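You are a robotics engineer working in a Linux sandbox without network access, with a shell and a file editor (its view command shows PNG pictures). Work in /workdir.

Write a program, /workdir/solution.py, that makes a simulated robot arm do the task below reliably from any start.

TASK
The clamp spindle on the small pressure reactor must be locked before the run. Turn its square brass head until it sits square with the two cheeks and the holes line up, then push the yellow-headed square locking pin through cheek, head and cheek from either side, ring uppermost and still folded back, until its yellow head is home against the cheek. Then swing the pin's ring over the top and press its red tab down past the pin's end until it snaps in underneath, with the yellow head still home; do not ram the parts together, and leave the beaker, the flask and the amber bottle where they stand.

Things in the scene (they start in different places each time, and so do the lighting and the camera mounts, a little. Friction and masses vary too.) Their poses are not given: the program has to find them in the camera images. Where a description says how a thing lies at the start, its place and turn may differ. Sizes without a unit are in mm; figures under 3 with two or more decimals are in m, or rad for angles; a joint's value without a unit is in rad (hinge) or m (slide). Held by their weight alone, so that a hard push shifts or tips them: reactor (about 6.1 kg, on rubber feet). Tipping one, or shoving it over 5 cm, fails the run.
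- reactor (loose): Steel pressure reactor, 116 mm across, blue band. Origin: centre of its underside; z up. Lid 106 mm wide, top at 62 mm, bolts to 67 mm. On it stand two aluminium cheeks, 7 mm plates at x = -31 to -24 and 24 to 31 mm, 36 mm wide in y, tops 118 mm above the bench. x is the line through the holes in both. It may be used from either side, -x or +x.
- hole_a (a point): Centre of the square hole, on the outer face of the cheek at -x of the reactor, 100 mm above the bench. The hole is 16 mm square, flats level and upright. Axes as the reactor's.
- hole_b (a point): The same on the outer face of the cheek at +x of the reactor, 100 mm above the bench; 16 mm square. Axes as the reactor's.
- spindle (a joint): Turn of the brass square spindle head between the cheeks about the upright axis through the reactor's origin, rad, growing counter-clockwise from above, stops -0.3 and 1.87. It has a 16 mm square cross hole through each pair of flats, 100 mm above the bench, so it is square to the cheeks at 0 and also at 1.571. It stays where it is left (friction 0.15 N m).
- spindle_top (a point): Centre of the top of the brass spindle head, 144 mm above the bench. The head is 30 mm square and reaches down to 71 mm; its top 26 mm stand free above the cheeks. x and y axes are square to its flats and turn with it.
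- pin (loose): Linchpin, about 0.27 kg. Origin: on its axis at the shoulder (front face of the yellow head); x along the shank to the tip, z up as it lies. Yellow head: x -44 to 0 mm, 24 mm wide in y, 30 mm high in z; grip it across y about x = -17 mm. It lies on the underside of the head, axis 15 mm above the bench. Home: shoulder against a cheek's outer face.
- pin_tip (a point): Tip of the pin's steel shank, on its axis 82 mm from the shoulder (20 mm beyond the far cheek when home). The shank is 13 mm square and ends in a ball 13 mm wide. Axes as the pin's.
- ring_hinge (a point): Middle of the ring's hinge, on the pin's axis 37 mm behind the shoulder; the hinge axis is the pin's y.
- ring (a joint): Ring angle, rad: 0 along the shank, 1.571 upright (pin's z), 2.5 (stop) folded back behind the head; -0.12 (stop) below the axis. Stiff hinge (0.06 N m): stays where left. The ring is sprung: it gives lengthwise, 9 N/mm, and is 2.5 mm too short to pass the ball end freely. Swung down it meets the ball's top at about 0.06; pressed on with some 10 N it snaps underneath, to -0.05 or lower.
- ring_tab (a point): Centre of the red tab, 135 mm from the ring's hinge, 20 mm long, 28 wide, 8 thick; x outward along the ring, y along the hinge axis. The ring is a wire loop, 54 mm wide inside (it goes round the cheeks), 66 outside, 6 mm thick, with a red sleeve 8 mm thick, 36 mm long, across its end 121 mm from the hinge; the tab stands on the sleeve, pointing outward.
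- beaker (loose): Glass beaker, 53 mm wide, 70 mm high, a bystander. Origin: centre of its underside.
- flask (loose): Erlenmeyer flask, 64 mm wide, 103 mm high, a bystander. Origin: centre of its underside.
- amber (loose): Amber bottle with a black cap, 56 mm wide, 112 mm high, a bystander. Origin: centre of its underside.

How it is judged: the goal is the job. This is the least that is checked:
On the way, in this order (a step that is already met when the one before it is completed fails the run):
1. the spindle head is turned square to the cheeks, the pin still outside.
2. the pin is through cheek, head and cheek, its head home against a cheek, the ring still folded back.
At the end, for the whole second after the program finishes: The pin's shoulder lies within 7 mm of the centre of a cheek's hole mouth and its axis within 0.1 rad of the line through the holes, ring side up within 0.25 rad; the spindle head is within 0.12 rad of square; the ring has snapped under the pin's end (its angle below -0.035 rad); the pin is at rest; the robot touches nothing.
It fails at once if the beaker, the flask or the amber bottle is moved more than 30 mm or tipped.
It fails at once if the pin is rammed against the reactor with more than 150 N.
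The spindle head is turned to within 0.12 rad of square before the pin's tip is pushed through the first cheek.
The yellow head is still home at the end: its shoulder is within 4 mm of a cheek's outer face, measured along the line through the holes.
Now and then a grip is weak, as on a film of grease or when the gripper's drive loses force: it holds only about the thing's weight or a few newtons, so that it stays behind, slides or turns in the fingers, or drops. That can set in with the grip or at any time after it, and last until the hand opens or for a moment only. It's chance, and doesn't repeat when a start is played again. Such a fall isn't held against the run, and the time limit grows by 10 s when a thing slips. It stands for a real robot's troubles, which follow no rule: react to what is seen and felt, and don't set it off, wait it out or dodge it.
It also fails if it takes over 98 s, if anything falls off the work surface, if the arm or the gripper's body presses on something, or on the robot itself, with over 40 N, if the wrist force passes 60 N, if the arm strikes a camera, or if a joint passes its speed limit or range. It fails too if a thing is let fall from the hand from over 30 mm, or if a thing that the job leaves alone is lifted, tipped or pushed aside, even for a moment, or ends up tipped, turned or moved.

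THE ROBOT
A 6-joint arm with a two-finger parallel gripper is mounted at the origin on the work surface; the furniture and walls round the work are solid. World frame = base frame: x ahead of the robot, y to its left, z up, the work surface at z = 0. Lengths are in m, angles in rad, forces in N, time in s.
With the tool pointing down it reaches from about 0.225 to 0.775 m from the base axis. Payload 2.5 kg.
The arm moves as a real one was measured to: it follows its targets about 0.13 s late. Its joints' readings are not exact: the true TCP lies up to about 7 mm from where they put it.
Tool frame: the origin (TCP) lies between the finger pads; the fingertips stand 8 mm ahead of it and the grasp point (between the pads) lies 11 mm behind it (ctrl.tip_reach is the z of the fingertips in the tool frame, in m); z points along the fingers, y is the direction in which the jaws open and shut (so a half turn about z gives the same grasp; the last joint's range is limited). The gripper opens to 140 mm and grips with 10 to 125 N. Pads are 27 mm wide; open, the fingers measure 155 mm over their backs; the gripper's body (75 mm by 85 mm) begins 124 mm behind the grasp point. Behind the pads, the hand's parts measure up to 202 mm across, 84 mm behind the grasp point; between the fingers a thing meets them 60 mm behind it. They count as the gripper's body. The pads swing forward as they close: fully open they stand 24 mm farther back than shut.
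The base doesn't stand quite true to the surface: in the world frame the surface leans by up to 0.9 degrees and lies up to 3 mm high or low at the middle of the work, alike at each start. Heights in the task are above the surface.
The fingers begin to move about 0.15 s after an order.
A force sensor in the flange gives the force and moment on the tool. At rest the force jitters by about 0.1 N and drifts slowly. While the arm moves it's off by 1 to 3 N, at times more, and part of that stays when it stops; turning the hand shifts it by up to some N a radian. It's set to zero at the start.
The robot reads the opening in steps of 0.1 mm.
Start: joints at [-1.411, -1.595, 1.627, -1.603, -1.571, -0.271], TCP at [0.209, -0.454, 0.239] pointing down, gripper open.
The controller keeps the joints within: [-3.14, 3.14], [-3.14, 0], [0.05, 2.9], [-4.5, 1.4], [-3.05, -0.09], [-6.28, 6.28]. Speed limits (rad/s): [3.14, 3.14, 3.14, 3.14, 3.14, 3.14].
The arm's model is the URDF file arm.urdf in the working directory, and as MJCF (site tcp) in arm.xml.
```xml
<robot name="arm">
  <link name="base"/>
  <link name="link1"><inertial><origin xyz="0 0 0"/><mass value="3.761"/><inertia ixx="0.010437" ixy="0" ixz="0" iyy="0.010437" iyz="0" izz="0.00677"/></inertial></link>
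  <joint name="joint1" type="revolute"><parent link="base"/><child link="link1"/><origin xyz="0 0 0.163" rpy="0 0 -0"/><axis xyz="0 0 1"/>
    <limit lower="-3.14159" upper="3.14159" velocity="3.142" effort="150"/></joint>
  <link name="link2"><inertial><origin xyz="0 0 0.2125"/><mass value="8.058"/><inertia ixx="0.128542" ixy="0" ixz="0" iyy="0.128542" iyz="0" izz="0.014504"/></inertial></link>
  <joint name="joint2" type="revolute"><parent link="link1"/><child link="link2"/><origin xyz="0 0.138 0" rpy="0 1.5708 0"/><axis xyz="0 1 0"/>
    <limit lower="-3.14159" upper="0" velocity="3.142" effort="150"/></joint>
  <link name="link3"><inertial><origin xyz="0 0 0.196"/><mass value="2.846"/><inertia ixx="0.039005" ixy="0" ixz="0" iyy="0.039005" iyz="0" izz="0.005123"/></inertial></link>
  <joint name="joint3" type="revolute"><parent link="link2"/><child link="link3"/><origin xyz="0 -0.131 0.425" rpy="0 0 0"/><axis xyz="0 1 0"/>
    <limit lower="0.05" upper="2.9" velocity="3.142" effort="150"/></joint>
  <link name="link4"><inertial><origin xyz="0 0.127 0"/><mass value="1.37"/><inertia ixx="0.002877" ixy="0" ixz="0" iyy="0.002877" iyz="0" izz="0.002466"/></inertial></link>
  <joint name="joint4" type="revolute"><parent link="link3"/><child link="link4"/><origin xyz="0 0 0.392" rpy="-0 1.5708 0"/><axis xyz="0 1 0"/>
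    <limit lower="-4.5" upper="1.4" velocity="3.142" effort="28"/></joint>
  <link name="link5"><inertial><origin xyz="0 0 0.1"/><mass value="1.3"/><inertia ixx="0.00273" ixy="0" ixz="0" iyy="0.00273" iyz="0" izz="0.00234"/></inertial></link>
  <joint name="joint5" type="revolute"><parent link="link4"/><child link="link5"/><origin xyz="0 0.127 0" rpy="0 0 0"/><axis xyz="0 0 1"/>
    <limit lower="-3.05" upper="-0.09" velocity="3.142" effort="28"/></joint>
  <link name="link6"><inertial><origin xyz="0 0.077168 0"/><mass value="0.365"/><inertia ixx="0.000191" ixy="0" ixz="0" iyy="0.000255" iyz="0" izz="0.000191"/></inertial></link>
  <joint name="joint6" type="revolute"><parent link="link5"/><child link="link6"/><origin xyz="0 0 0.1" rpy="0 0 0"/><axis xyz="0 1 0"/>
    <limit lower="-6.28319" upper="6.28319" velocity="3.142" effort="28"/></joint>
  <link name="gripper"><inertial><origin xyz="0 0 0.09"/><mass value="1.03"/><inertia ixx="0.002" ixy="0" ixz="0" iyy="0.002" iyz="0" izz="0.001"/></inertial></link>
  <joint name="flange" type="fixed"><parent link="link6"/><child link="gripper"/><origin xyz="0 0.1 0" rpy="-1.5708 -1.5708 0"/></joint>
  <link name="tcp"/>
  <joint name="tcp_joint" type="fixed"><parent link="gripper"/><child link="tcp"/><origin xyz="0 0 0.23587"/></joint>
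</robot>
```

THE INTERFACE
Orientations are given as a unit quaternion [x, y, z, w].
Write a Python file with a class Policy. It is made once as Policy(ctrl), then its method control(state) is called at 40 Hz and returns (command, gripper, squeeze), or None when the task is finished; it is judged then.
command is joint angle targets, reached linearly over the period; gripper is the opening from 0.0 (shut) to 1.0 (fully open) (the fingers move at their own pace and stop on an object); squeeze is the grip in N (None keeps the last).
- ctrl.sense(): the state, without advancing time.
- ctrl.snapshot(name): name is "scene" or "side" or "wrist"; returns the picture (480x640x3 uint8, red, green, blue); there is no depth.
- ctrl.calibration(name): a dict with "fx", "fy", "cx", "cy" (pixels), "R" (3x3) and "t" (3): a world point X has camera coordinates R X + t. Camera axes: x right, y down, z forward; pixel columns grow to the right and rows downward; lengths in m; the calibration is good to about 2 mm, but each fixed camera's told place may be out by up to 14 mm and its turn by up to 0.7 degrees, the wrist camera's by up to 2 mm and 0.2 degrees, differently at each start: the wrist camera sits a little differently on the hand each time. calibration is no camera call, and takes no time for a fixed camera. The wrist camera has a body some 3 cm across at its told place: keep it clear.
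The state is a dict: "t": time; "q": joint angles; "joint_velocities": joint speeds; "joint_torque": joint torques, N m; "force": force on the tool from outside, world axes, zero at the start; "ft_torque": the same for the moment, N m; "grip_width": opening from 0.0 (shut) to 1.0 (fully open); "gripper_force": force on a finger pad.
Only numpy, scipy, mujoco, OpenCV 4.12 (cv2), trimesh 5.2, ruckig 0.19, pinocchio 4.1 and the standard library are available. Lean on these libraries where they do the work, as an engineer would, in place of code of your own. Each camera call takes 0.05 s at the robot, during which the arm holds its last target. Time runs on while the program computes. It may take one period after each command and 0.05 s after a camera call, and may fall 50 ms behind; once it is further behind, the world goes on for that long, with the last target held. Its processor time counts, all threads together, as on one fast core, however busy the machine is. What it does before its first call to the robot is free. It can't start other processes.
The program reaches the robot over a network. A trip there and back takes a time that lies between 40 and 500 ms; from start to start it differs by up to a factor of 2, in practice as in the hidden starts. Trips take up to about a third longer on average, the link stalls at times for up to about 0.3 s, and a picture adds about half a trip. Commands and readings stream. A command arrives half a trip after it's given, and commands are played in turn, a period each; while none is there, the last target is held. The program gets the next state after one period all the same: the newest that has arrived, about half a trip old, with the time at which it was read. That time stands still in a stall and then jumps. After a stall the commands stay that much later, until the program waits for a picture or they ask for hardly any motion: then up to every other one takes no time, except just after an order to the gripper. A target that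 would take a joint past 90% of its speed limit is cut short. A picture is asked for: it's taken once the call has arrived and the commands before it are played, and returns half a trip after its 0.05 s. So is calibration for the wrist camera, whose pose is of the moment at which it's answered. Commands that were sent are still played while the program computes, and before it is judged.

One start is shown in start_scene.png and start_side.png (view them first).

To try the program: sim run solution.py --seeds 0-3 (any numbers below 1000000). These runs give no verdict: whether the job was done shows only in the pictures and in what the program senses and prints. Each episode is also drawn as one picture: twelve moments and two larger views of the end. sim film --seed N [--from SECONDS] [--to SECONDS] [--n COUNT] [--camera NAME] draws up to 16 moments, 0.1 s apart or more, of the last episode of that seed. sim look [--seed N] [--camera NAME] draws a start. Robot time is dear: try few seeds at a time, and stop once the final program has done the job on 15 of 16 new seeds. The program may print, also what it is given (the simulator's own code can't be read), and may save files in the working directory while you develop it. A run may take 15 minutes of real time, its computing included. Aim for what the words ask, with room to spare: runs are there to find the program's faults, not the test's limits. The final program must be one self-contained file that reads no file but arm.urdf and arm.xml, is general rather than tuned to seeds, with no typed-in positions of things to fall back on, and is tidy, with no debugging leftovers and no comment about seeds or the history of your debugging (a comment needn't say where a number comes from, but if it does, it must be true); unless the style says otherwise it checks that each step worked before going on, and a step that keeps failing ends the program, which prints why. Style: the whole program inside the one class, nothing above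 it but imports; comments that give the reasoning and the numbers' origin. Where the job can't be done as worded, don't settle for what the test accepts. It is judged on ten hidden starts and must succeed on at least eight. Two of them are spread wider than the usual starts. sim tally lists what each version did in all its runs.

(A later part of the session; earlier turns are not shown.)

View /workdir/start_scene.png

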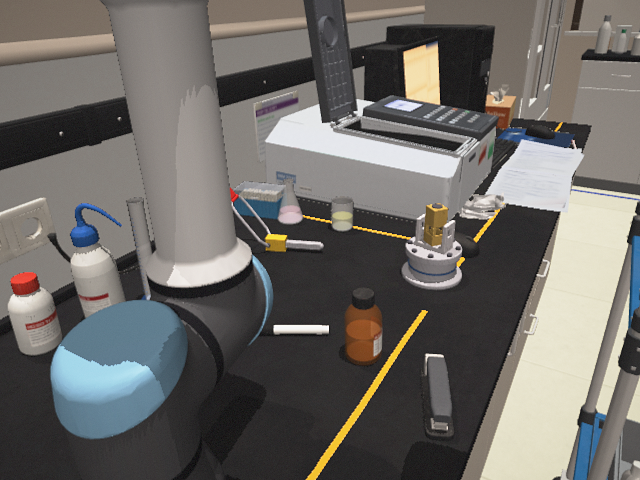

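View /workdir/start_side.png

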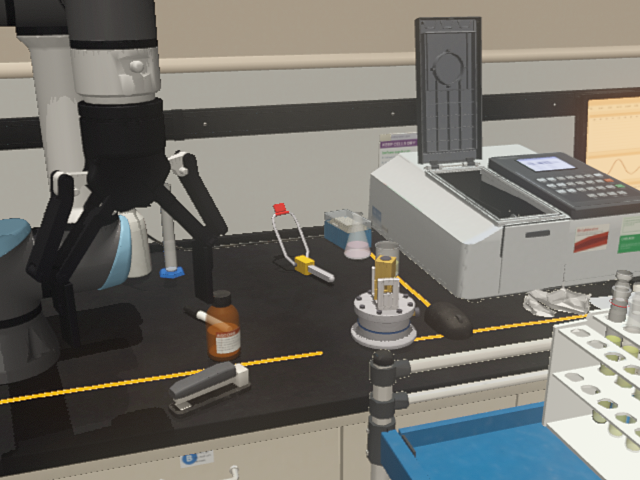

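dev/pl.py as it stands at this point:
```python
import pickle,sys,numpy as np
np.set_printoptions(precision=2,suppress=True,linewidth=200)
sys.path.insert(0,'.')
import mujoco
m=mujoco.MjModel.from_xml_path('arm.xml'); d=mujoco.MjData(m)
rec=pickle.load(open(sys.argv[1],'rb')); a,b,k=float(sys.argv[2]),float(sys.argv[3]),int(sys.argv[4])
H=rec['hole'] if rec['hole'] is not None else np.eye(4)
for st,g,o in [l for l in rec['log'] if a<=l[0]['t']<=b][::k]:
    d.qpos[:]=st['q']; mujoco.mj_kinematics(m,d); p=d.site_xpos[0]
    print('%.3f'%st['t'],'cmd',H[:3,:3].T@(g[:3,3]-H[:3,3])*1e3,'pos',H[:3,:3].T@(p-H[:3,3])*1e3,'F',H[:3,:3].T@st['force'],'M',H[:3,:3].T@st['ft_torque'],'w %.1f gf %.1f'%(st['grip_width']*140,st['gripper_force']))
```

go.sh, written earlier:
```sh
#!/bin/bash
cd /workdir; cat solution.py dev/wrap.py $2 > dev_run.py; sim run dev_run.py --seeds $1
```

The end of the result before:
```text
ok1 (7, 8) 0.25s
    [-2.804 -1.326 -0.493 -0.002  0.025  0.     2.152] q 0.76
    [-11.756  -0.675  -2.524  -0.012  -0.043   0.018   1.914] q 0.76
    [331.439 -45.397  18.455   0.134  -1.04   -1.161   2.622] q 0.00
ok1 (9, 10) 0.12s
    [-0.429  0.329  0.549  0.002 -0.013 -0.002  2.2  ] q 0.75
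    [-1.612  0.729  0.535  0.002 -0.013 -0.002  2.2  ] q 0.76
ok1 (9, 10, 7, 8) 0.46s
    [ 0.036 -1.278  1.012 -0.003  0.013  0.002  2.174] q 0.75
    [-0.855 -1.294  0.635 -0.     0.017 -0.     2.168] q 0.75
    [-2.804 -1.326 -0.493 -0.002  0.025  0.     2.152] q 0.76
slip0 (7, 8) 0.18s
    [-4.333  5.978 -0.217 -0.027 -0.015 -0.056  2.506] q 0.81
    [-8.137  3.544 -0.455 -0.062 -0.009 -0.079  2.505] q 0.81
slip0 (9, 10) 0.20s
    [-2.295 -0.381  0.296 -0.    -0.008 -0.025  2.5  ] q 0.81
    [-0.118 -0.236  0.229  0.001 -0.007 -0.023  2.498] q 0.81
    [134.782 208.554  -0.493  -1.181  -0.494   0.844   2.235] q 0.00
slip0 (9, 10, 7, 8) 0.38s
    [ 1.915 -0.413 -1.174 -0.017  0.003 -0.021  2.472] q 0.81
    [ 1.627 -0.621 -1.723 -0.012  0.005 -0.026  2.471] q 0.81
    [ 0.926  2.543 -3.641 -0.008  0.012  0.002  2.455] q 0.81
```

```bash
cd /workdir; cat > dev/probe.py <<'E'

_B2=Policy
class Policy(_B2):
    def insert_pin(s):
        th=np.linalg.inv(s.held); s.watch_grip=False
        for depth in (0.012,0.078):
            c=s.hole@s.frame((depth-s.SHANK,0,0))@th
            yield from s.move(c,speed=.02,limit=20); yield from s.settle()
            if depth<.02: zero=s.state['force'].copy()
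            out=[]
            for ax in (2,1):
                res=[]
                for sg in (1,-1):
                    n=s.hole[:3,ax]*sg; tr=[]
                    g=s.move(s.frame(n*.005)@c,speed=.003)
                    for _ in g:
                        yield
                        f=-(s.state['force']-zero)@n; x=(s.tool_pose(s.state['q'])-c)[:3,3]@n; tr.append(f)
                        if len(tr)>3 and np.mean(tr[-3:])>2: break
                    res.append(sg*x*1e3); yield from s.move(c,speed=.02); yield from s.settle()
                out+=[res[0],res[1],np.mean(res)]
            print('PROBE depth',depth,'z up/down/mid, y l/r/mid',np.round(out,2),'gf',s.state['gripper_force'])
        s.watch_grip=True
        yield from super().insert_pin()
E
dev/go.sh 2-5 dev/probe.py
```

```text
seed 2: ran (61.07 s, 1.52 s of it while the program computed)
  peaks (forces smoothed over 0.04 s; joint_speed as a share of its limit): {'wrist_N': 18.27, 'joint_speed': 0.35}
  printed:
      0.4   #0 fing v[0] q=0.39 at [ 207.7 -452.9  239.8] yaw -1.142 tilt [-0.  0.] ang 0.000 | d [-1.8  0.4 -0.6] [-0.    -0.     0.002]
      3.9   #1 reac v[3] q=0.85 at [ 611.7 -169.3   -2.5] yaw 1.285 tilt [ 0.001 -0.011] ang 0.874 | d [ 0.9  0.1 -2.5] [ 0.004 -0.01   0.013]
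              turns [2.218 2.035 1.89  1.944]
      5.4   #2 reac v[3, 4] q=0.78 at [ 611.4 -169.2   -1.7] yaw 1.285 tilt [ 0.002 -0.011] ang 0.869 | d [0.  0.3 0.8] [ 0.001 -0.     0.   ]
     13.1   #3 reac v[5, 6] q=0.84 at [ 611.4 -169.3   -2.7] yaw 1.285 tilt [ 0.002 -0.008] ang 0.003 | d [-0.1 -0.  -1. ] [-0.001  0.003 -0.   ]
     13.1 s: spindle square to 0.003 rad
     17.0   #4 pin v[9, 10] q=0.78 at [549.6 118.1  16.5] yaw -2.200 tilt [ 0.006 -0.006] ang 2.365 | d [ 2.6  1.2 -1.3] [0.004 0.028 0.01 ]
     17.0   #5 pin v[9, 10] q=0.76 at [549.6 118.2  16.3] yaw -2.200 tilt [ 0.002 -0.008] ang 2.368 | d [-0.1  0.   1.5] [-0. -0. -0.]
              pin quality 0.76
              rows [252 360]
              rows [251 360]
     23.3   #6 reac v[12] q=0.81 at [ 611.8 -169.5   -1.4] yaw 1.285 tilt [ 0.002 -0.008] ang 0.003 | d [-0.  -0.4  1.3] [-0.  0.  0.]
    PROBE depth 0.012 z up/down/mid, y l/r/mid [ 0.47 -0.41  0.03  1.64 -2.08 -0.22] gf 46.87919855117798
    PROBE depth 0.078 z up/down/mid, y l/r/mid [ 1.41  0.95  1.18  0.32 -0.01  0.15] gf 47.90199637413025
     42.5   inserted: pin in hole frame [-0.498  0.691  1.082] F [-9.913 -0.985 12.475]
     46.7   #7 reac v[13, 14] q=0.79 at [ 611.6 -169.4   -2.3] yaw 1.285 tilt [ 0.002 -0.008] ang 0.002 | d [ 0.   0.2 -0.9] [-0. -0.  0.]
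     46.7   #8 pin v[13, 14] q=0.67 at [ 622.4 -139.4   95.8] yaw -1.853 tilt [0.01  0.012] ang 2.461 | d [-0.6  0.4 -4.4] [-0.005 -0.024  0.002]
              pin quality 0.67
     46.7 s: pin home to 1.5 mm, ring at 2.46 rad
     59.5   #9 reac v[15, 16] q=0.78 at [ 611.3 -169.2   -2.6] yaw 1.286 tilt [ 0.002 -0.008] ang 0.000 | d [ 0.1  0.4 -0.3] [-0.    -0.     0.001]
     59.5   #10 pin v[15, 16] q=0.51 at [ 621.5 -140.1   98.4] yaw -1.858 tilt [0.015 0.051] ang -0.134 | d [ 1.  -0.7  2.6] [ 0.006 -0.039 -0.005]
              pin quality 0.51
     59.5 s: ring at -0.134 rad, pin home to 0.4 mm
    saved data/r_951220.pk
seed 3: stopped at 98.01 s: out of time (98.01 s, 3.06 s of it while the program computed)
  peaks (forces smoothed over 0.04 s; joint_speed as a share of its limit): {'wrist_N': 31.4, 'joint_speed': 0.42}
  printed:
      0.2   #0 fing v[0] q=0.38 at [ 208.7 -454.   241.3] yaw -1.140 tilt [0. 0.] ang 0.000 | d [-0.3  0.  -2.1] [ 0.  0. -0.]
      3.5   #1 reac v[3] q=0.62 at [616.8 -67.9  -1.6] yaw 1.321 tilt [-0.002 -0.01 ] ang 0.816 | d [ 0.2  0.4 -1.6] [ 0.001 -0.01  -0.025]
              turns [1.778 1.876 1.76  1.589]
      4.9   #2 reac v[3, 4] q=0.56 at [616.7 -67.9  -0.6] yaw 2.101 tilt [-0.001 -0.012] ang 0.032 | d [0.1 0.1 1. ] [-0.    -0.002 -0.006]
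      4.9 s: spindle square to 0.032 rad
      8.1   #3 pin v[7, 8] q=0.76 at [528.2 130.5  16.7] yaw -1.460 tilt [-0.    -0.013] ang 2.469 | d [-0.2  0.7 -1.4] [-0.005  0.013  0.011]
      8.1   #4 pin v[7, 8] q=0.76 at [528.2 130.5  16.8] yaw -1.460 tilt [-0.001 -0.012] ang 2.467 | d [ 0.  -0.   0.2] [ 0. -0. -0.]
              pin quality 0.76
              rows [249 358]
              rows [249 358]
     13.7   #5 reac v[10] q=0.47 at [616.7 -67.8  -0.5] yaw 2.107 tilt [-0.001 -0.012] ang 0.032 | d [ 0.1 -0.   0.1] [-0.     0.     0.006]
    PROBE depth 0.012 z up/down/mid, y l/r/mid [4.27 0.45 2.36 4.72 1.46 3.09] gf 47.16574231057848
    PROBE depth 0.078 z up/down/mid, y l/r/mid [ 1.26 -0.75  0.25  0.25 -0.53 -0.14] gf 47.200865149497986
     48.4   inserted: pin in hole frame [-7.544  0.321 -0.88 ] F [-30.217  -3.047   7.044]
     48.4 s: the pin is blocked 74 mm in; taking the pin again
     51.5   #6 reac v[11, 12] q=0.09 at [617.6 -69.9  -2.4] yaw 2.041 tilt [-0.001 -0.012] ang 0.152 | d [-2.3  0.3 -1.9] [-0.     0.    -0.066]
     51.5   #7 pin v[11, 12] q=0.27 at [602.6 -29.6  92.2] yaw -1.123 tilt [-0.07   0.004] ang 2.567 | d [-2.3  7.7 -6.8] [ 0.055 -0.054 -0.088]
              pin quality 0.26
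     52.0   #8 reac v[11, 12] q=0.07 at [617.6 -69.6  -2.2] yaw 2.035 tilt [-0.001 -0.012] ang 0.171 | d [-2.   0.1 -1.7] [-0.     0.    -0.072]
     52.0   #9 pin v[11, 12] q=0.67 at [601.7 -30.2  92.7] yaw -1.131 tilt [-0.007  0.054] ang 2.545 | d [3.5 2.5 4.7] [0.023 0.006 0.038]
              pin quality 0.67
     52.0   #10 reac v[11, 12] q=0.08 at [617.4 -69.1  -2.3] yaw 2.024 tilt [-0.001 -0.012] ang 0.194 | d [-1.5  0.  -1.7] [-0.     0.    -0.083]
     52.0   #11 pin v[11, 12] q=0.68 at [601.7 -30.2  93. ] yaw -1.131 tilt [-0.008  0.057] ang 2.543 | d [-0.9  6.   5.1] [0.017 0.082 0.053]
              pin quality 0.68
     52.0   #12 pin v[11, 12] q=0.67 at [601.7 -30.1  92.7] yaw -1.130 tilt [-0.006  0.053] ang 2.546 | d [3.8 1.9 5.9] [-0.056 -0.034  0.042]
              pin quality 0.67
     52.0   #13 pin v[11, 12] q=0.60 at [597.1 -23.6 113.4] yaw -1.177 tilt [-0.266  0.555] ang 1.938 | d [12.   0.  11.4] [ 0.038 -0.126 -0.034]
              pin quality 0.60
    PROBE depth 0.012 z up/down/mid, y l/r/mid [ 4.29 -5.19 -0.45  4.31 -5.07 -0.38] gf 45.16470015048981
    PROBE depth 0.078 z up/down/mid, y l/r/mid [-0.79 -1.23 -1.01  0.47 -0.18  0.15] gf 45.47991871833801
     86.1   inserted: pin in hole frame [-7.519  0.184 -1.365] F [-26.341  -1.398  -0.222]
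     86.1 s: the pin is blocked 74 mm in; taking the pin again
     89.5   #14 reac v[16, 17] q=0.08 at [617.6 -69.4  -2.7] yaw 2.030 tilt [-0.001 -0.012] ang 0.196 | d [-1.9  0.  -2.2] [-0.     0.    -0.076]
     89.5   #15 pin v[16, 17] q=0.17 at [602.9 -29.4  91.9] yaw -1.109 tilt [-0.083 -0.019] ang 2.621 | d [-2.3  8.2 -6.7] [ 0.077 -0.041 -0.074]
              pin quality 0.14
     90.0   #16 pin v[16, 17] q=0.60 at [596.9 -23.6 114. ] yaw -1.177 tilt [-0.269  0.564] ang 1.929 | d [13.4  0.6 11.4] [ 0.037 -0.124 -0.018]
              pin quality 0.60
     90.0   #17 pin v[16, 17] q=0.62 at [598.  -25.3 111.5] yaw -1.165 tilt [-0.237  0.5  ] ang 2.018 | d [5.6 5.5 5.1] [ 0.082 -0.075  0.017]
              pin quality 0.62
     90.0   #18 pin v[16, 17] q=0.66 at [601.7 -30.3  93. ] yaw -1.130 tilt [-0.007  0.058] ang 2.544 | d [ 3.7  0.6 -8.3] [ 0.024  0.328 -0.006]
              pin quality 0.66
     90.0   #19 pin v[16, 17] q=0.61 at [596.9 -23.6 114. ] yaw -1.179 tilt [-0.27   0.564] ang 1.928 | d [11.3  1.1  8.3] [ 0.025 -0.08  -0.002]
              pin quality 0.61
seed 4: ran (66.98 s, 1.26 s of it while the program computed)
  peaks (forces smoothed over 0.04 s; joint_speed as a share of its limit): {'wrist_N': 17.93, 'joint_speed': 0.36}
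  printed:
      0.3   #0 fing v[0] q=0.40 at [ 208.8 -454.4  238.8] yaw -1.138 tilt [-0.  0.] ang 0.000 | d [0.  0.  0.4] [-0.     0.    -0.002]
      3.9   #1 reac v[3] q=0.86 at [ 601.7 -119.7   -2.3] yaw 1.277 tilt [-0.    -0.009] ang 0.880 | d [ 1.2  0.2 -2.3] [ 0.003 -0.009  0.005]
              turns [2.175 1.993 1.87  1.905]
      5.5   #2 reac v[3, 4] q=0.81 at [ 601.4 -119.6   -1.4] yaw 1.277 tilt [-0.    -0.011] ang 0.875 | d [0.1 0.3 0.8] [ 0.001 -0.002  0.   ]
     13.5   #3 reac v[5, 6] q=0.85 at [ 601.5 -119.5   -2. ] yaw 1.276 tilt [-0.001 -0.009] ang 0.001 | d [ 0.1 -0.  -0.6] [-0.001  0.002 -0.001]
     13.5 s: spindle square to 0.001 rad
     18.0   #4 pin v[9, 10] q=0.78 at [425.  255.   20.4] yaw -1.111 tilt [-0.014  0.015] ang 2.301 | d [3.9 0.2 4. ] [-0.042 -0.039  0.031]
     18.0   #5 pin v[9, 10] q=0.78 at [425.  255.1  19.3] yaw -1.109 tilt [-0.001 -0.009] ang 2.326 | d [-0.1  0.   3.1] [ 0.    -0.     0.001]
              pin quality 0.78
              rows [247 355]
              rows [247 355]
     24.9   #6 reac v[12] q=0.86 at [ 601.6 -119.7   -1.4] yaw 1.276 tilt [-0.001 -0.009] ang 0.001 | d [-0.2 -0.1  0.6] [ 0. -0. -0.]
    PROBE depth 0.012 z up/down/mid, y l/r/mid [ 3.09 -0.72  1.19  1.75 -1.91 -0.08] gf 45.815353989601135
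    PROBE depth 0.078 z up/down/mid, y l/r/mid [ 2.56 -0.67  0.94  1.32 -1.95 -0.32] gf 45.77874541282654
     47.8   inserted: pin in hole frame [-0.078 -0.191 -0.268] F [-12.462  -0.416  -2.177]
     52.0   #7 reac v[13, 14] q=0.87 at [ 601.7 -119.6   -2.3] yaw 1.276 tilt [-0.001 -0.009] ang 0.003 | d [ 0.1 -0.1 -0.9] [-0.  0. -0.]
     52.0   #8 pin v[13, 14] q=0.64 at [611.3 -89.7  96.8] yaw -1.862 tilt [0.009 0.013] ang 2.443 | d [-0.9  0.6 -1.8] [-0.002 -0.027  0.002]
              pin quality 0.64
     52.0 s: pin home to 1.3 mm, ring at 2.44 rad
     65.4   #9 reac v[15, 16] q=0.81 at [ 601.4 -119.5   -1.8] yaw 1.275 tilt [-0.001 -0.009] ang 0.002 | d [0.  0.4 0.4] [ 0.     0.    -0.001]
     65.4   #10 pin v[15, 16] q=0.61 at [610.4 -90.2  99.8] yaw -1.872 tilt [0.021 0.078] ang -0.163 | d [ 0.8 -0.7  3. ] [ 0.008 -0.066 -0.01 ]
              pin quality 0.61
     65.4 s: ring at -0.163 rad, pin home to 0.5 mm
    saved data/r_995481.pk
seed 5: ran (61.49 s, 1.47 s of it while the program computed)
  peaks (forces smoothed over 0.04 s; joint_speed as a share of its limit): {'wrist_N': 13.42, 'joint_speed': 0.57}
  printed:
      0.4   #0 fing v[0] q=0.44 at [ 208.7 -455.6  239.4] yaw -1.143 tilt [-0. -0.] ang 0.000 | d [ 1.1  0.6 -0.2] [0.    0.    0.003]
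      4.0   #1 reac v[3] q=0.89 at [472.9 -20.3  -1. ] yaw 1.422 tilt [-0.    -0.012] ang 0.390 | d [ 1.2  0.3 -1. ] [ 0.002 -0.012  0.076]
              turns [2.099 1.896 1.805 1.835]
      5.3   #2 reac v[3, 4] q=0.84 at [472.8 -20.3  -0.6] yaw 1.422 tilt [ 0.    -0.012] ang 0.385 | d [0.  0.1 0.4] [ 0.001 -0.    -0.001]
     12.5   #3 reac v[5, 6] q=0.89 at [472.7 -20.5  -0.5] yaw 1.422 tilt [-0.    -0.009] ang 0.007 | d [-0.2  0.1  0. ] [-0.001  0.003 -0.   ]
     12.5 s: spindle square to 0.007 rad
     15.6   #4 pin v[9, 10] q=0.76 at [580.1 150.3  17.8] yaw -1.852 tilt [ 0.002 -0.004] ang 2.480 | d [0.7 1.6 0.7] [0.036 0.015 0.016]
     15.6   #5 pin v[9, 10] q=0.75 at [580.1 150.4  17.5] yaw -1.852 tilt [-0.    -0.009] ang 2.485 | d [-0.1  0.   1.5] [-0.  0. -0.]
              pin quality 0.75
              rows [246 353]
              rows [245 354]
     21.2   #6 reac v[12] q=0.83 at [473.1 -20.4   0.7] yaw 1.421 tilt [-0.    -0.009] ang 0.007 | d [ 0.1 -0.4  1.2] [ 0.    -0.    -0.001]
    PROBE depth 0.012 z up/down/mid, y l/r/mid [ 2.95 -0.87  1.04  1.57 -2.26 -0.35] gf 46.42330706119537
    PROBE depth 0.078 z up/down/mid, y l/r/mid [ 2.38 -0.83  0.77  1.   -2.19 -0.59] gf 46.42547965049744
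     43.2   inserted: pin in hole frame [ 0.29  -0.217 -0.25 ] F [-10.42    1.167  -1.938]
     47.0   #7 reac v[13, 14] q=0.83 at [473.  -20.5  -0.6] yaw 1.421 tilt [-0.    -0.009] ang 0.011 | d [-0.1  0.  -1.2] [ 0. -0.  0.]
     47.0   #8 pin v[13, 14] q=0.61 at [478.   10.4  99. ] yaw -1.718 tilt [0.007 0.021] ang 2.529 | d [-1.   0.6 -1.5] [-0.002 -0.035  0.002]
              pin quality 0.61
     47.0 s: pin home to 1.2 mm, ring at 2.53 rad
     59.9   #9 reac v[15, 16] q=0.81 at [472.4 -20.4  -0.5] yaw 1.423 tilt [-0.    -0.009] ang 0.004 | d [-0.   0.6  0. ] [ 0.    -0.     0.002]
     59.9   #10 pin v[15, 16] q=0.59 at [477.1   9.5 101.7] yaw -1.723 tilt [0.016 0.087] ang -0.177 | d [ 1.1 -0.8  2.6] [ 0.001 -0.067 -0.006]
              pin quality 0.58
     59.9 s: ring at -0.177 rad, pin home to 0.3 mm
    saved data/r_730152.pk
seed 2 drawn, picture: /workdir/pics/film_10_2.png
seed 3 drawn, picture: /workdir/pics/film_10_3.png
seed 4 drawn, picture: /workdir/pics/film_10_4.png
seed 5 drawn, picture: /workdir/pics/film_10_5.png
4 run
```

```bash
cd /workdir; cp data/r_951220.pk data/pr2.pk; cp data/r_995481.pk data/pr4.pk; cp data/r_730152.pk data/pr5.pk; cat > dev/findonly.py <<'E'

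_B2=Policy
class Policy(_B2):
    def job(s):
        s.calibrate_wrist()
        yield from s.find_reactor()
        s.picture('side'); s.picture('scene')
E
dev/go.sh 3,6,7,8,9,10,11,12 dev/findonly.py | grep -v "drawn\|peaks\|printed"; python dev/pl.py data/pr2.pk 23 42.5 8
```

```text
seed 3: ran (6.64 s, 0.42 s of it while the program computed)
      0.2   #0 fing v[0] q=0.38 at [ 208.7 -454.   241.3] yaw -1.140 tilt [0. 0.] ang 0.000 | d [-0.3  0.  -2.1] [ 0.  0. -0.]
      3.6   #1 reac v[3] q=0.59 at [616.8 -67.9  -1.6] yaw 1.321 tilt [-0.002 -0.01 ] ang 0.816 | d [ 0.2  0.3 -1.6] [ 0.001 -0.01  -0.025]
              turns [1.777 1.874 1.759 1.587]
      4.9   #2 reac v[3, 4] q=0.56 at [616.7 -67.9  -0.6] yaw 2.108 tilt [-0.001 -0.012] ang 0.024 | d [0.1 0.1 1. ] [-0.    -0.002  0.002]
    saved data/r_985119.pk
seed 6: ran (7.85 s, 0.47 s of it while the program computed)
      0.3   #0 fing v[0] q=0.39 at [ 208.  -454.1  241.8] yaw -1.140 tilt [-0. -0.] ang 0.000 | d [-0.5  0.6 -2.6] [ 0. -0. -0.]
      4.4   #1 reac v[3] q=0.60 at [544.1  25.8  -0. ] yaw 1.930 tilt [-0.003 -0.014] ang 0.761 | d [ 1.  -0.8 -0. ] [-0.008 -0.012  0.022]
              turns [2.08  1.991 1.913 2.178]
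      5.9   #2 reac v[3, 4] q=0.58 at [543.8  25.7   0.4] yaw -1.942 tilt [-0.001 -0.014] ang -0.076 | d [ 0.1 -0.2  0.5] [-0.001 -0.001  0.055]
    saved data/r_870919.pk
seed 7: ran (4.96 s, 0.17 s of it while the program computed)
      0.2   #0 fing v[0] q=0.39 at [ 209.  -453.7  240.7] yaw -1.140 tilt [-0. -0.] ang 0.000 | d [-0.5 -0.4 -1.5] [ 0. -0. -0.]
      3.5   #1 reac v[3] q=0.03 at [462.   41.4 -29.4] yaw 2.863 tilt [0.008 0.007] ang 0.589 | d [  4.7  -5.9 -29.4] [ 0.009 -0.005  0.02 ]
      3.5 s: giving up: the reactor was not found in the pictures
    saved data/r_809423.pk
seed 8: ran (7.07 s, 0.45 s of it while the program computed)
      0.2   #0 fing v[0] q=0.39 at [ 208.9 -453.4  240.6] yaw -1.143 tilt [ 0. -0.] ang 0.000 | d [-0.9 -0.5 -1.4] [ 0.    -0.     0.003]
      3.8   #1 reac v[3] q=0.87 at [564.9 -70.   -1.3] yaw 1.773 tilt [ 0.002 -0.011] ang 1.105 | d [ 1.1 -0.  -1.3] [-0.001 -0.011 -0.022]
              turns [2.273 2.104 1.95  2.079]
      5.2   #2 reac v[3, 4] q=0.85 at [564.9 -70.   -0.8] yaw 1.773 tilt [ 0.002 -0.012] ang 1.110 | d [0.  0.  0.6] [ 0.    -0.001 -0.   ]
    saved data/r_073634.pk
seed 9: ran (6.74 s, 0.4 s of it while the program computed)
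      0.2   #0 fing v[0] q=0.39 at [ 207.9 -454.5  240.6] yaw -1.141 tilt [-0.  0.] ang 0.000 | d [-0.2  0.9 -1.4] [-0.     0.     0.001]
      3.6   #1 reac v[3] q=0.59 at [594.3  -3.6   0. ] yaw 1.936 tilt [-0.001 -0.008] ang 0.802 | d [ 0.4 -0.6  0. ] [-0.004 -0.007 -0.046]
              turns [1.926 1.795 1.6   1.759]
      5.0   #2 reac v[3, 4] q=0.62 at [594.4  -3.6   0.8] yaw 1.811 tilt [-0.002 -0.008] ang 0.930 | d [-0.  -0.1  0.7] [-0.001 -0.    -0.125]
    saved data/r_909534.pk
seed 10: ran (7.5 s, 0.41 s of it while the program computed)
      0.2   #0 fing v[0] q=0.40 at [ 209.4 -452.5  239.3] yaw -1.140 tilt [0. 0.] ang 0.000 | d [-1.4 -1.3 -0.1] [-0.  0. -0.]
      4.1   #1 reac v[3] q=0.85 at [635.2  12.5  -1.1] yaw 1.645 tilt [-0.003 -0.012] ang 0.642 | d [ 1.  -0.2 -1.1] [-0.004 -0.012  0.075]
              turns [1.994 1.932 1.72  1.729]
      5.7   #2 reac v[3, 4] q=0.84 at [635.1  12.5  -0.1] yaw 1.645 tilt [-0.001 -0.013] ang 0.642 | d [0.  0.2 1. ] [ 0.002 -0.001 -0.   ]
    saved data/r_785184.pk
seed 11: ran (7.02 s, 0.48 s of it while the program computed)
      0.2   #0 fing v[0] q=0.40 at [ 207.2 -452.9  239.4] yaw -1.142 tilt [ 0. -0.] ang 0.000 | d [-2.   0.9 -0.2] [ 0.    -0.     0.002]
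      3.7   #1 reac v[3] q=0.60 at [496.  -87.1   0.4] yaw 2.121 tilt [ 0.001 -0.011] ang 0.771 | d [ 0.4 -0.2  0.4] [-0.005 -0.01   0.026]
              turns [2.237 2.131 2.033 2.196]
      5.2   #2 reac v[3, 4] q=0.55 at [496.1 -87.    0.1] yaw 2.085 tilt [ 0.001 -0.011] ang 0.807 | d [ 0.  -0.  -0.3] [ 0.    -0.    -0.036]
    saved data/r_834493.pk
seed 12: ran (7.17 s, 0.41 s of it while the program computed)
      0.2   #0 fing v[0] q=0.42 at [ 209.1 -454.5  241.6] yaw -1.141 tilt [0. 0.] ang 0.000 | d [ 0.2 -0.2 -2.4] [0.    0.    0.001]
      3.8   #1 reac v[3] q=0.89 at [ 594.6 -123.1   -2.6] yaw 1.346 tilt [-0.002 -0.009] ang 0.654 | d [ 1.2  0.1 -2.6] [ 0.   -0.01 -0.  ]
              turns [2.126 1.94  1.786 1.831]
      5.3   #2 reac v[3, 4] q=0.85 at [ 594.6 -123.2   -1.4] yaw 1.346 tilt [-0.002 -0.01 ] ang 0.654 | d [-0.   0.   1.1] [ 0.    -0.001  0.   ]
    saved data/r_880357.pk
8 run
23.000 cmd [-106.88    0.36   -1.08] pos [-106.87    0.13   -1.44] F [ 1.07 -0.51 -2.23] M [ 0.02 -0.01  0.02] w 22.1 gf 45.8
23.450 cmd [-106.84    0.36   -1.08] pos [-106.88    0.17   -1.4 ] F [ 1.14 -0.38 -1.62] M [0.02 0.02 0.02] w 22.1 gf 43.3
23.650 cmd [-105.09    0.39   -0.97] pos [-106.85    0.14   -1.44] F [ 1.02 -0.27 -2.21] M [0.02 0.01 0.02] w 21.9 gf 46.5
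23.850 cmd [-101.23    0.45   -0.72] pos [-105.62    0.15   -1.37] F [ 1.5  -0.03 -2.03] M [0.02 0.02 0.02] w 21.9 gf 46.5
24.058 cmd [-97.24   0.51  -0.46] pos [-102.14    0.21   -1.14] F [ 0.76 -0.31 -2.54] M [ 0.02 -0.    0.01] w 21.9 gf 46.5
24.242 cmd [-93.25   0.57  -0.2 ] pos [-98.51   0.27  -0.9 ] F [ 0.27 -0.06 -2.89] M [ 0.02 -0.01  0.01] w 21.9 gf 46.5
24.458 cmd [-89.29   0.64   0.05] pos [-94.8    0.45  -0.45] F [-0.86 -0.07 -0.54] M [0.02 0.28 0.  ] w 21.9 gf 46.7
24.650 cmd [-86.99   0.67   0.2 ] pos [-91.22   0.61   0.01] F [0.66 0.14 1.03] M [ 0.02 -0.1   0.01] w 21.9 gf 46.9
24.858 cmd [-86.85   0.67   0.21] pos [-87.75   0.68   0.2 ] F [ 0.45 -0.28  0.81] M [ 0.02 -0.06  0.02] w 21.9 gf 46.9
25.050 cmd [-86.85   0.67   0.23] pos [-86.94   0.68   0.23] F [ 0.5  -0.03  0.18] M [ 0.03 -0.04  0.01] w 21.9 gf 46.9
25.250 cmd [-86.85   0.67   0.54] pos [-86.91   0.68   0.24] F [ 0.24 -0.16  0.08] M [ 0.02 -0.02  0.02] w 21.9 gf 46.9
25.450 cmd [-86.85   0.67   1.14] pos [-86.9    0.67   0.41] F [ 0.42 -0.02 -0.88] M [ 0.12 -0.04  0.03] w 21.9 gf 46.8
25.658 cmd [-86.85   0.67   1.47] pos [-86.83   0.54   0.78] F [ 1.19 -0.03 -2.05] M [ 0.06 -0.07  0.03] w 21.9 gf 46.7
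25.858 cmd [-86.85   0.67   0.45] pos [-86.85   0.46   1.07] F [ 1.14  0.05 -3.19] M [ 0.03 -0.    0.01] w 21.9 gf 46.6
26.058 cmd [-86.85   0.67   0.21] pos [-86.85   0.51   0.48] F [ 0.33 -0.28 -0.97] M [-0.07 -0.08 -0.02] w 21.9 gf 46.7
26.250 cmd [-86.85   0.67   0.21] pos [-86.86   0.6    0.23] F [ 0.76 -0.52  0.58] M [-0.21 -0.11 -0.04] w 21.9 gf 46.9
26.367 cmd [-86.85   0.67   0.  ] pos [-86.86   0.61   0.2 ] F [ 0.81 -0.52  0.24] M [-0.21 -0.11 -0.04] w 21.9 gf 46.9
26.642 cmd [-86.85   0.67  -0.56] pos [-86.85   0.61   0.2 ] F [ 0.74 -0.21  0.52] M [-0.2  -0.12 -0.04] w 21.9 gf 46.9
26.858 cmd [-86.85   0.67  -1.16] pos [-86.88   0.69  -0.14] F [ 0.77 -1.17  2.79] M [-0.3  -0.14 -0.05] w 21.9 gf 47.0
27.058 cmd [-86.85   0.67  -0.54] pos [-86.89   0.77  -0.54] F [ 0.09 -1.46  4.68] M [-0.41 -0.2  -0.08] w 21.9 gf 47.3
27.258 cmd [-86.85   0.67   0.21] pos [-86.88   0.76  -0.36] F [ 0.31 -1.56  3.72] M [-0.32 -0.23 -0.05] w 21.9 gf 47.2
27.450 cmd [-86.85   0.67   0.21] pos [-86.82   0.69   0.16] F [ 1.27 -0.76  0.59] M [-0.07 -0.2   0.  ] w 21.9 gf 46.9
27.642 cmd [-86.85   0.79   0.21] pos [-86.82   0.68   0.21] F [ 1.27 -0.33  0.51] M [ 0.02 -0.19  0.02] w 21.9 gf 46.9
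27.850 cmd [-86.85   1.3    0.21] pos [-86.82   0.71   0.22] F [ 1.55 -0.86  0.59] M [-0.13 -0.2  -0.01] w 21.9 gf 46.9
28.058 cmd [-86.85   1.9    0.21] pos [-86.8    1.08   0.2 ] F [ 1.27 -1.1   0.12] M [-0.22 -0.26 -0.05] w 21.9 gf 46.9
28.250 cmd [-86.85   2.5    0.21] pos [-86.78   1.63   0.19] F [ 1.48 -0.85  0.29] M [-0.22 -0.28 -0.04] w 21.9 gf 46.9
28.458 cmd [-86.85   3.1    0.21] pos [-86.78   2.2    0.18] F [ 1.06 -1.57  0.53] M [-0.5  -0.27 -0.12] w 21.9 gf 46.9
28.642 cmd [-86.85   2.91   0.21] pos [-86.79   2.45   0.11] F [ 1.06 -2.92  1.18] M [-1.03 -0.27 -0.25] w 21.9 gf 46.9
28.858 cmd [-86.85   1.12   0.21] pos [-86.81   2.58   0.06] F [ 0.87 -3.39  1.6 ] M [-1.24 -0.28 -0.32] w 21.9 gf 47.0
29.067 cmd [-86.85   0.67   0.21] pos [-86.76   1.62   0.26] F [ 1.31  0.79 -0.26] M [ 0.24 -0.26  0.08] w 21.9 gf 46.8
29.258 cmd [-86.85   0.67   0.21] pos [-86.78   0.83   0.26] F [1.54 0.39 0.16] M [ 0.24 -0.26  0.09] w 21.9 gf 46.8
29.458 cmd [-86.85   0.51   0.21] pos [-86.78   0.78   0.25] F [ 1.58  0.56 -0.17] M [ 0.27 -0.25  0.09] w 21.9 gf 46.8
29.658 cmd [-86.85  -0.03   0.21] pos [-86.79   0.64   0.25] F [1.65 0.59 0.03] M [ 0.25 -0.25  0.08] w 21.9 gf 46.8
29.858 cmd [-86.85  -0.63   0.21] pos [-86.77   0.19   0.25] F [ 1.87  0.3  -0.25] M [ 0.26 -0.26  0.08] w 21.9 gf 46.8
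30.058 cmd [-86.85  -1.23   0.21] pos [-86.78  -0.41   0.24] F [ 1.75  0.2  -0.13] M [ 0.25 -0.25  0.09] w 21.9 gf 46.8
30.250 cmd [-86.86  -1.83   0.21] pos [-86.78  -0.98   0.25] F [1.17 0.22 0.05] M [ 0.24 -0.25  0.08] w 21.9 gf 46.8
30.458 cmd [-86.86  -2.35   0.21] pos [-86.78  -1.4    0.32] F [ 1.48  2.24 -0.72] M [ 0.97 -0.22  0.28] w 21.9 gf 46.8
30.633 cmd [-86.85  -1.35   0.21] pos [-86.79  -1.69   0.4 ] F [ 1.53  3.89 -1.21] M [ 1.57 -0.18  0.44] w 21.9 gf 46.8
30.633 cmd [-86.85   0.5    0.21] pos [-86.79  -1.69   0.4 ] F [ 1.53  3.89 -1.21] M [ 1.57 -0.18  0.44] w 21.9 gf 46.8
31.058 cmd [-86.85   0.67   0.21] pos [-86.79  -1.42   0.36] F [ 1.31  2.64 -0.84] M [ 0.89 -0.21  0.26] w 21.9 gf 46.8
31.258 cmd [-86.85   0.67   0.21] pos [-86.79  -0.14   0.19] F [ 0.99 -0.84 -0.14] M [-0.2  -0.27 -0.04] w 21.9 gf 46.9
31.458 cmd [-86.84   0.67   0.21] pos [-86.79   0.54   0.19] F [ 0.74 -1.04  0.06] M [-0.23 -0.28 -0.06] w 21.9 gf 46.9
31.658 cmd [-85.45   0.67   0.21] pos [-86.77   0.59   0.19] F [ 0.62 -0.95  0.43] M [-0.23 -0.26 -0.05] w 21.9 gf 46.9
31.842 cmd [-81.69   0.67   0.21] pos [-86.1    0.67   0.24] F [-0.37 -0.37 -0.35] M [ 0.03 -0.03  0.01] w 21.9 gf 46.9
32.058 cmd [-77.69   0.66   0.21] pos [-82.73   0.7    0.27] F [-0.95 -0.73  0.16] M [ 0.03 -0.02  0.01] w 21.9 gf 46.9
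32.258 cmd [-73.69   0.66   0.21] pos [-78.86   0.72   0.31] F [-0.55 -0.28  0.59] M [ 0.02 -0.02  0.  ] w 21.9 gf 46.9
32.458 cmd [-69.69   0.66   0.21] pos [-74.86   0.74   0.35] F [-0.24 -1.26  1.44] M [0.03 0.01 0.02] w 21.9 gf 46.9
32.658 cmd [-65.69   0.65   0.21] pos [-71.06   0.77   0.4 ] F [-0.14 -0.09  1.6 ] M [0.02 0.   0.01] w 21.9 gf 47.0
32.858 cmd [-61.69   0.65   0.21] pos [-67.7    0.79   0.44] F [-1.03 -0.56  2.26] M [0.03 0.03 0.  ] w 21.9 gf 47.0
33.058 cmd [-57.69   0.64   0.21] pos [-63.73   0.82   0.5 ] F [-0.43 -0.32  3.28] M [0.01 0.08 0.01] w 21.9 gf 47.1
33.258 cmd [-53.69   0.64   0.21] pos [-59.75   0.85   0.56] F [-0.29 -0.49  3.39] M [0.03 0.1  0.02] w 21.9 gf 47.1
33.458 cmd [-49.69   0.63   0.21] pos [-55.77   0.88   0.61] F [-0.9  -0.4   3.54] M [0.02 0.14 0.01] w 21.9 gf 47.1
33.650 cmd [-45.69   0.63   0.21] pos [-51.95   0.91   0.67] F [-0.69 -0.33  4.48] M [0.01 0.18 0.02] w 21.9 gf 47.2
33.858 cmd [-41.69   0.63   0.21] pos [-47.8    0.95   0.73] F [-0.64 -0.83  4.81] M [0.02 0.23 0.02] w 21.9 gf 47.3
34.058 cmd [-37.69   0.62   0.21] pos [-43.83   0.99   0.81] F [-1.53  0.55  5.65] M [0.01 0.27 0.01] w 21.9 gf 47.3
34.267 cmd [-33.69   0.62   0.21] pos [-39.67   1.03   0.87] F [-1.36  0.5   5.89] M [0.01 0.34 0.01] w 21.9 gf 47.4
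34.458 cmd [-29.69   0.61   0.21] pos [-35.86   1.07   0.94] F [-1.25  0.28  6.63] M [0.01 0.39 0.01] w 21.9 gf 47.4
34.658 cmd [-26.69   0.61   0.21] pos [-31.96   1.11   1.01] F [-1.74 -0.92  7.03] M [0.02 0.41 0.01] w 21.9 gf 47.5
34.850 cmd [-22.79   0.6    0.21] pos [-29.11   1.14   1.06] F [-1.48 -0.57  8.07] M [0.01 0.53 0.02] w 21.9 gf 47.5
35.058 cmd [-20.91   0.6    0.21] pos [-25.24   1.17   1.13] F [-1.56 -0.63  8.14] M [0.01 0.58 0.01] w 21.9 gf 47.6
35.267 cmd [-20.85   0.6    0.21] pos [-21.97   1.21   1.19] F [-2.19  0.25  9.24] M [-0.    0.63  0.  ] w 21.9 gf 47.7
35.450 cmd [-20.85   0.6    0.21] pos [-21.19   1.22   1.2 ] F [-1.83  0.11  8.8 ] M [0.01 0.65 0.01] w 21.9 gf 47.7
35.658 cmd [-20.85   0.6    0.21] pos [-21.17   1.21   1.2 ] F [-1.98 -0.18  8.69] M [0.01 0.68 0.  ] w 21.9 gf 47.7
35.858 cmd [-20.85   0.6    0.22] pos [-21.17   1.22   1.2 ] F [-1.94  0.31  8.89] M [0.01 0.69 0.01] w 21.9 gf 47.7
36.050 cmd [-20.85   0.6    0.48] pos [-21.17   1.22   1.21] F [-1.88  0.22  8.79] M [0.02 0.7  0.01] w 21.9 gf 47.7
36.250 cmd [-20.85   0.6    1.06] pos [-21.12   1.18   1.27] F [-1.68  0.88  6.8 ] M [0.25 0.5  0.03] w 21.9 gf 47.6
36.458 cmd [-20.85   0.6    1.66] pos [-20.93   0.98   1.42] F [0.53 0.68 2.78] M [0.39 0.08 0.04] w 21.9 gf 47.2
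36.658 cmd [-20.85   0.6    2.26] pos [-20.83   0.67   1.57] F [ 1.12  0.13 -1.17] M [ 0.18 -0.06  0.03] w 21.9 gf 46.8
36.858 cmd [-20.85   0.6    2.08] pos [-20.88   0.38   1.78] F [ 1.04 -0.1  -3.51] M [ 0.02 -0.01  0.01] w 21.9 gf 46.6
37.058 cmd [-20.85   0.6    0.48] pos [-20.87   0.4    1.79] F [ 0.62 -0.12 -3.3 ] M [ 0.03 -0.01  0.02] w 21.9 gf 46.6
37.250 cmd [-20.85   0.6    0.21] pos [-20.85   0.75   1.25] F [-0.33 -2.14  7.51] M [-0.72 -0.   -0.04] w 21.9 gf 47.6
37.458 cmd [-20.85   0.6    0.21] pos [-20.85   0.92   1.15] F [-0.49 -3.14 10.56] M [-1.02 -0.01 -0.07] w 21.9 gf 47.9
37.592 cmd [-20.85   0.6    0.21] pos [-20.85   0.93   1.15] F [-0.58 -3.14 10.55] M [-1.03 -0.01 -0.07] w 21.9 gf 47.9
37.850 cmd [-20.85   0.6    0.21] pos [-20.85   0.92   1.16] F [-0.74 -3.2  10.69] M [-1.03  0.   -0.06] w 21.9 gf 47.9
38.058 cmd [-20.85   0.6    0.21] pos [-20.86   0.93   1.16] F [-1.   -3.3  10.71] M [-1.04 -0.   -0.07] w 21.9 gf 47.9
38.242 cmd [-20.85   0.6    0.21] pos [-20.85   0.93   1.15] F [-0.66 -3.28 10.66] M [-1.05  0.01 -0.07] w 21.9 gf 47.9
38.450 cmd [-20.85   0.6    0.21] pos [-20.87   0.93   1.15] F [-0.59 -3.28 10.78] M [-1.05  0.02 -0.07] w 21.9 gf 47.9
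38.658 cmd [-20.85   0.6    0.21] pos [-20.87   0.93   1.15] F [-0.65 -3.12 10.54] M [-1.05  0.02 -0.08] w 21.9 gf 47.9
38.858 cmd [-20.85   0.6    0.21] pos [-20.87   0.92   1.15] F [-0.78 -3.51 10.74] M [-1.05  0.02 -0.07] w 21.9 gf 47.9
39.050 cmd [-20.85   0.6    0.21] pos [-20.87   0.93   1.15] F [-0.74 -2.99 10.65] M [-1.04  0.03 -0.07] w 21.9 gf 47.9
39.258 cmd [-20.85   0.6    0.21] pos [-20.87   0.93   1.16] F [-0.83 -3.23 10.64] M [-1.04  0.02 -0.07] w 21.9 gf 47.9
39.458 cmd [-20.85   0.6    0.21] pos [-20.87   0.93   1.16] F [-0.69 -3.15 10.5 ] M [-1.04  0.02 -0.08] w 21.9 gf 47.9
39.658 cmd [-20.85   0.49   0.21] pos [-20.87   0.91   1.14] F [-0.65 -3.08 10.58] M [-1.04  0.02 -0.06] w 21.9 gf 47.9
39.858 cmd [-20.85  -0.02   0.21] pos [-20.85   0.89   1.16] F [-0.71 -2.79 10.11] M [-0.77  0.01 -0.05] w 21.9 gf 47.9
40.058 cmd [-20.85  -0.62   0.21] pos [-20.84   0.72   1.2 ] F [-0.37  0.34  8.25] M [0.31 0.01 0.03] w 21.9 gf 47.7
40.258 cmd [-20.85  -0.82   0.21] pos [-20.8    0.33   1.21] F [0.53 2.15 7.91] M [ 0.75 -0.08  0.06] w 21.9 gf 47.6
40.458 cmd [-20.85   0.37   0.21] pos [-20.77  -0.     1.21] F [0.2  2.17 7.3 ] M [ 0.69 -0.13  0.06] w 21.9 gf 47.6
40.650 cmd [-20.85   0.6    0.21] pos [-20.85   0.28   1.15] F [-0.24 -3.64 10.49] M [-1.1  -0.02 -0.07] w 21.9 gf 47.9
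40.858 cmd [-20.85   0.6    0.21] pos [-20.8    0.9    1.15] F [ 0.26 -3.44 10.19] M [-1.02 -0.12 -0.06] w 21.9 gf 47.9
41.058 cmd [-20.85   0.6    0.21] pos [-20.79   0.91   1.15] F [-0.14 -3.73 10.34] M [-1.08 -0.13 -0.06] w 21.9 gf 47.9
41.258 cmd [-20.85   0.6    0.21] pos [-20.8    0.9    1.15] F [ 0.02 -3.56 10.28] M [-1.09 -0.13 -0.06] w 21.9 gf 47.9
41.458 cmd [-20.69   0.6    0.21] pos [-20.8    0.91   1.14] F [-0.08 -3.66  9.97] M [-1.08 -0.13 -0.07] w 21.9 gf 47.9
41.633 cmd [-19.75   0.6    0.21] pos [-20.71   0.95   1.16] F [-0.06 -3.35  9.78] M [-0.93 -0.05 -0.06] w 21.9 gf 47.9
41.850 cmd [-18.55   0.6    0.21] pos [-20.3    1.09   1.2 ] F [-1.92 -1.58  9.17] M [-0.31  0.64 -0.01] w 21.9 gf 47.8
42.058 cmd [-17.35   0.62   0.2 ] pos [-19.15   1.22   1.24] F [-2.47 -0.92  9.29] M [-0.02  0.7  -0.  ] w 21.9 gf 47.8
42.258 cmd [-16.15   0.65   0.19] pos [-17.95   1.26   1.25] F [-1.97 -0.56  9.99] M [-0.    0.73  0.  ] w 21.9 gf 47.8
42.458 cmd [-14.95   0.68   0.21] pos [-17.47   1.27   1.31] F [-7.86 -0.87 11.98] M [-0.25  2.64 -0.02] w 21.9 gf 48.0
```

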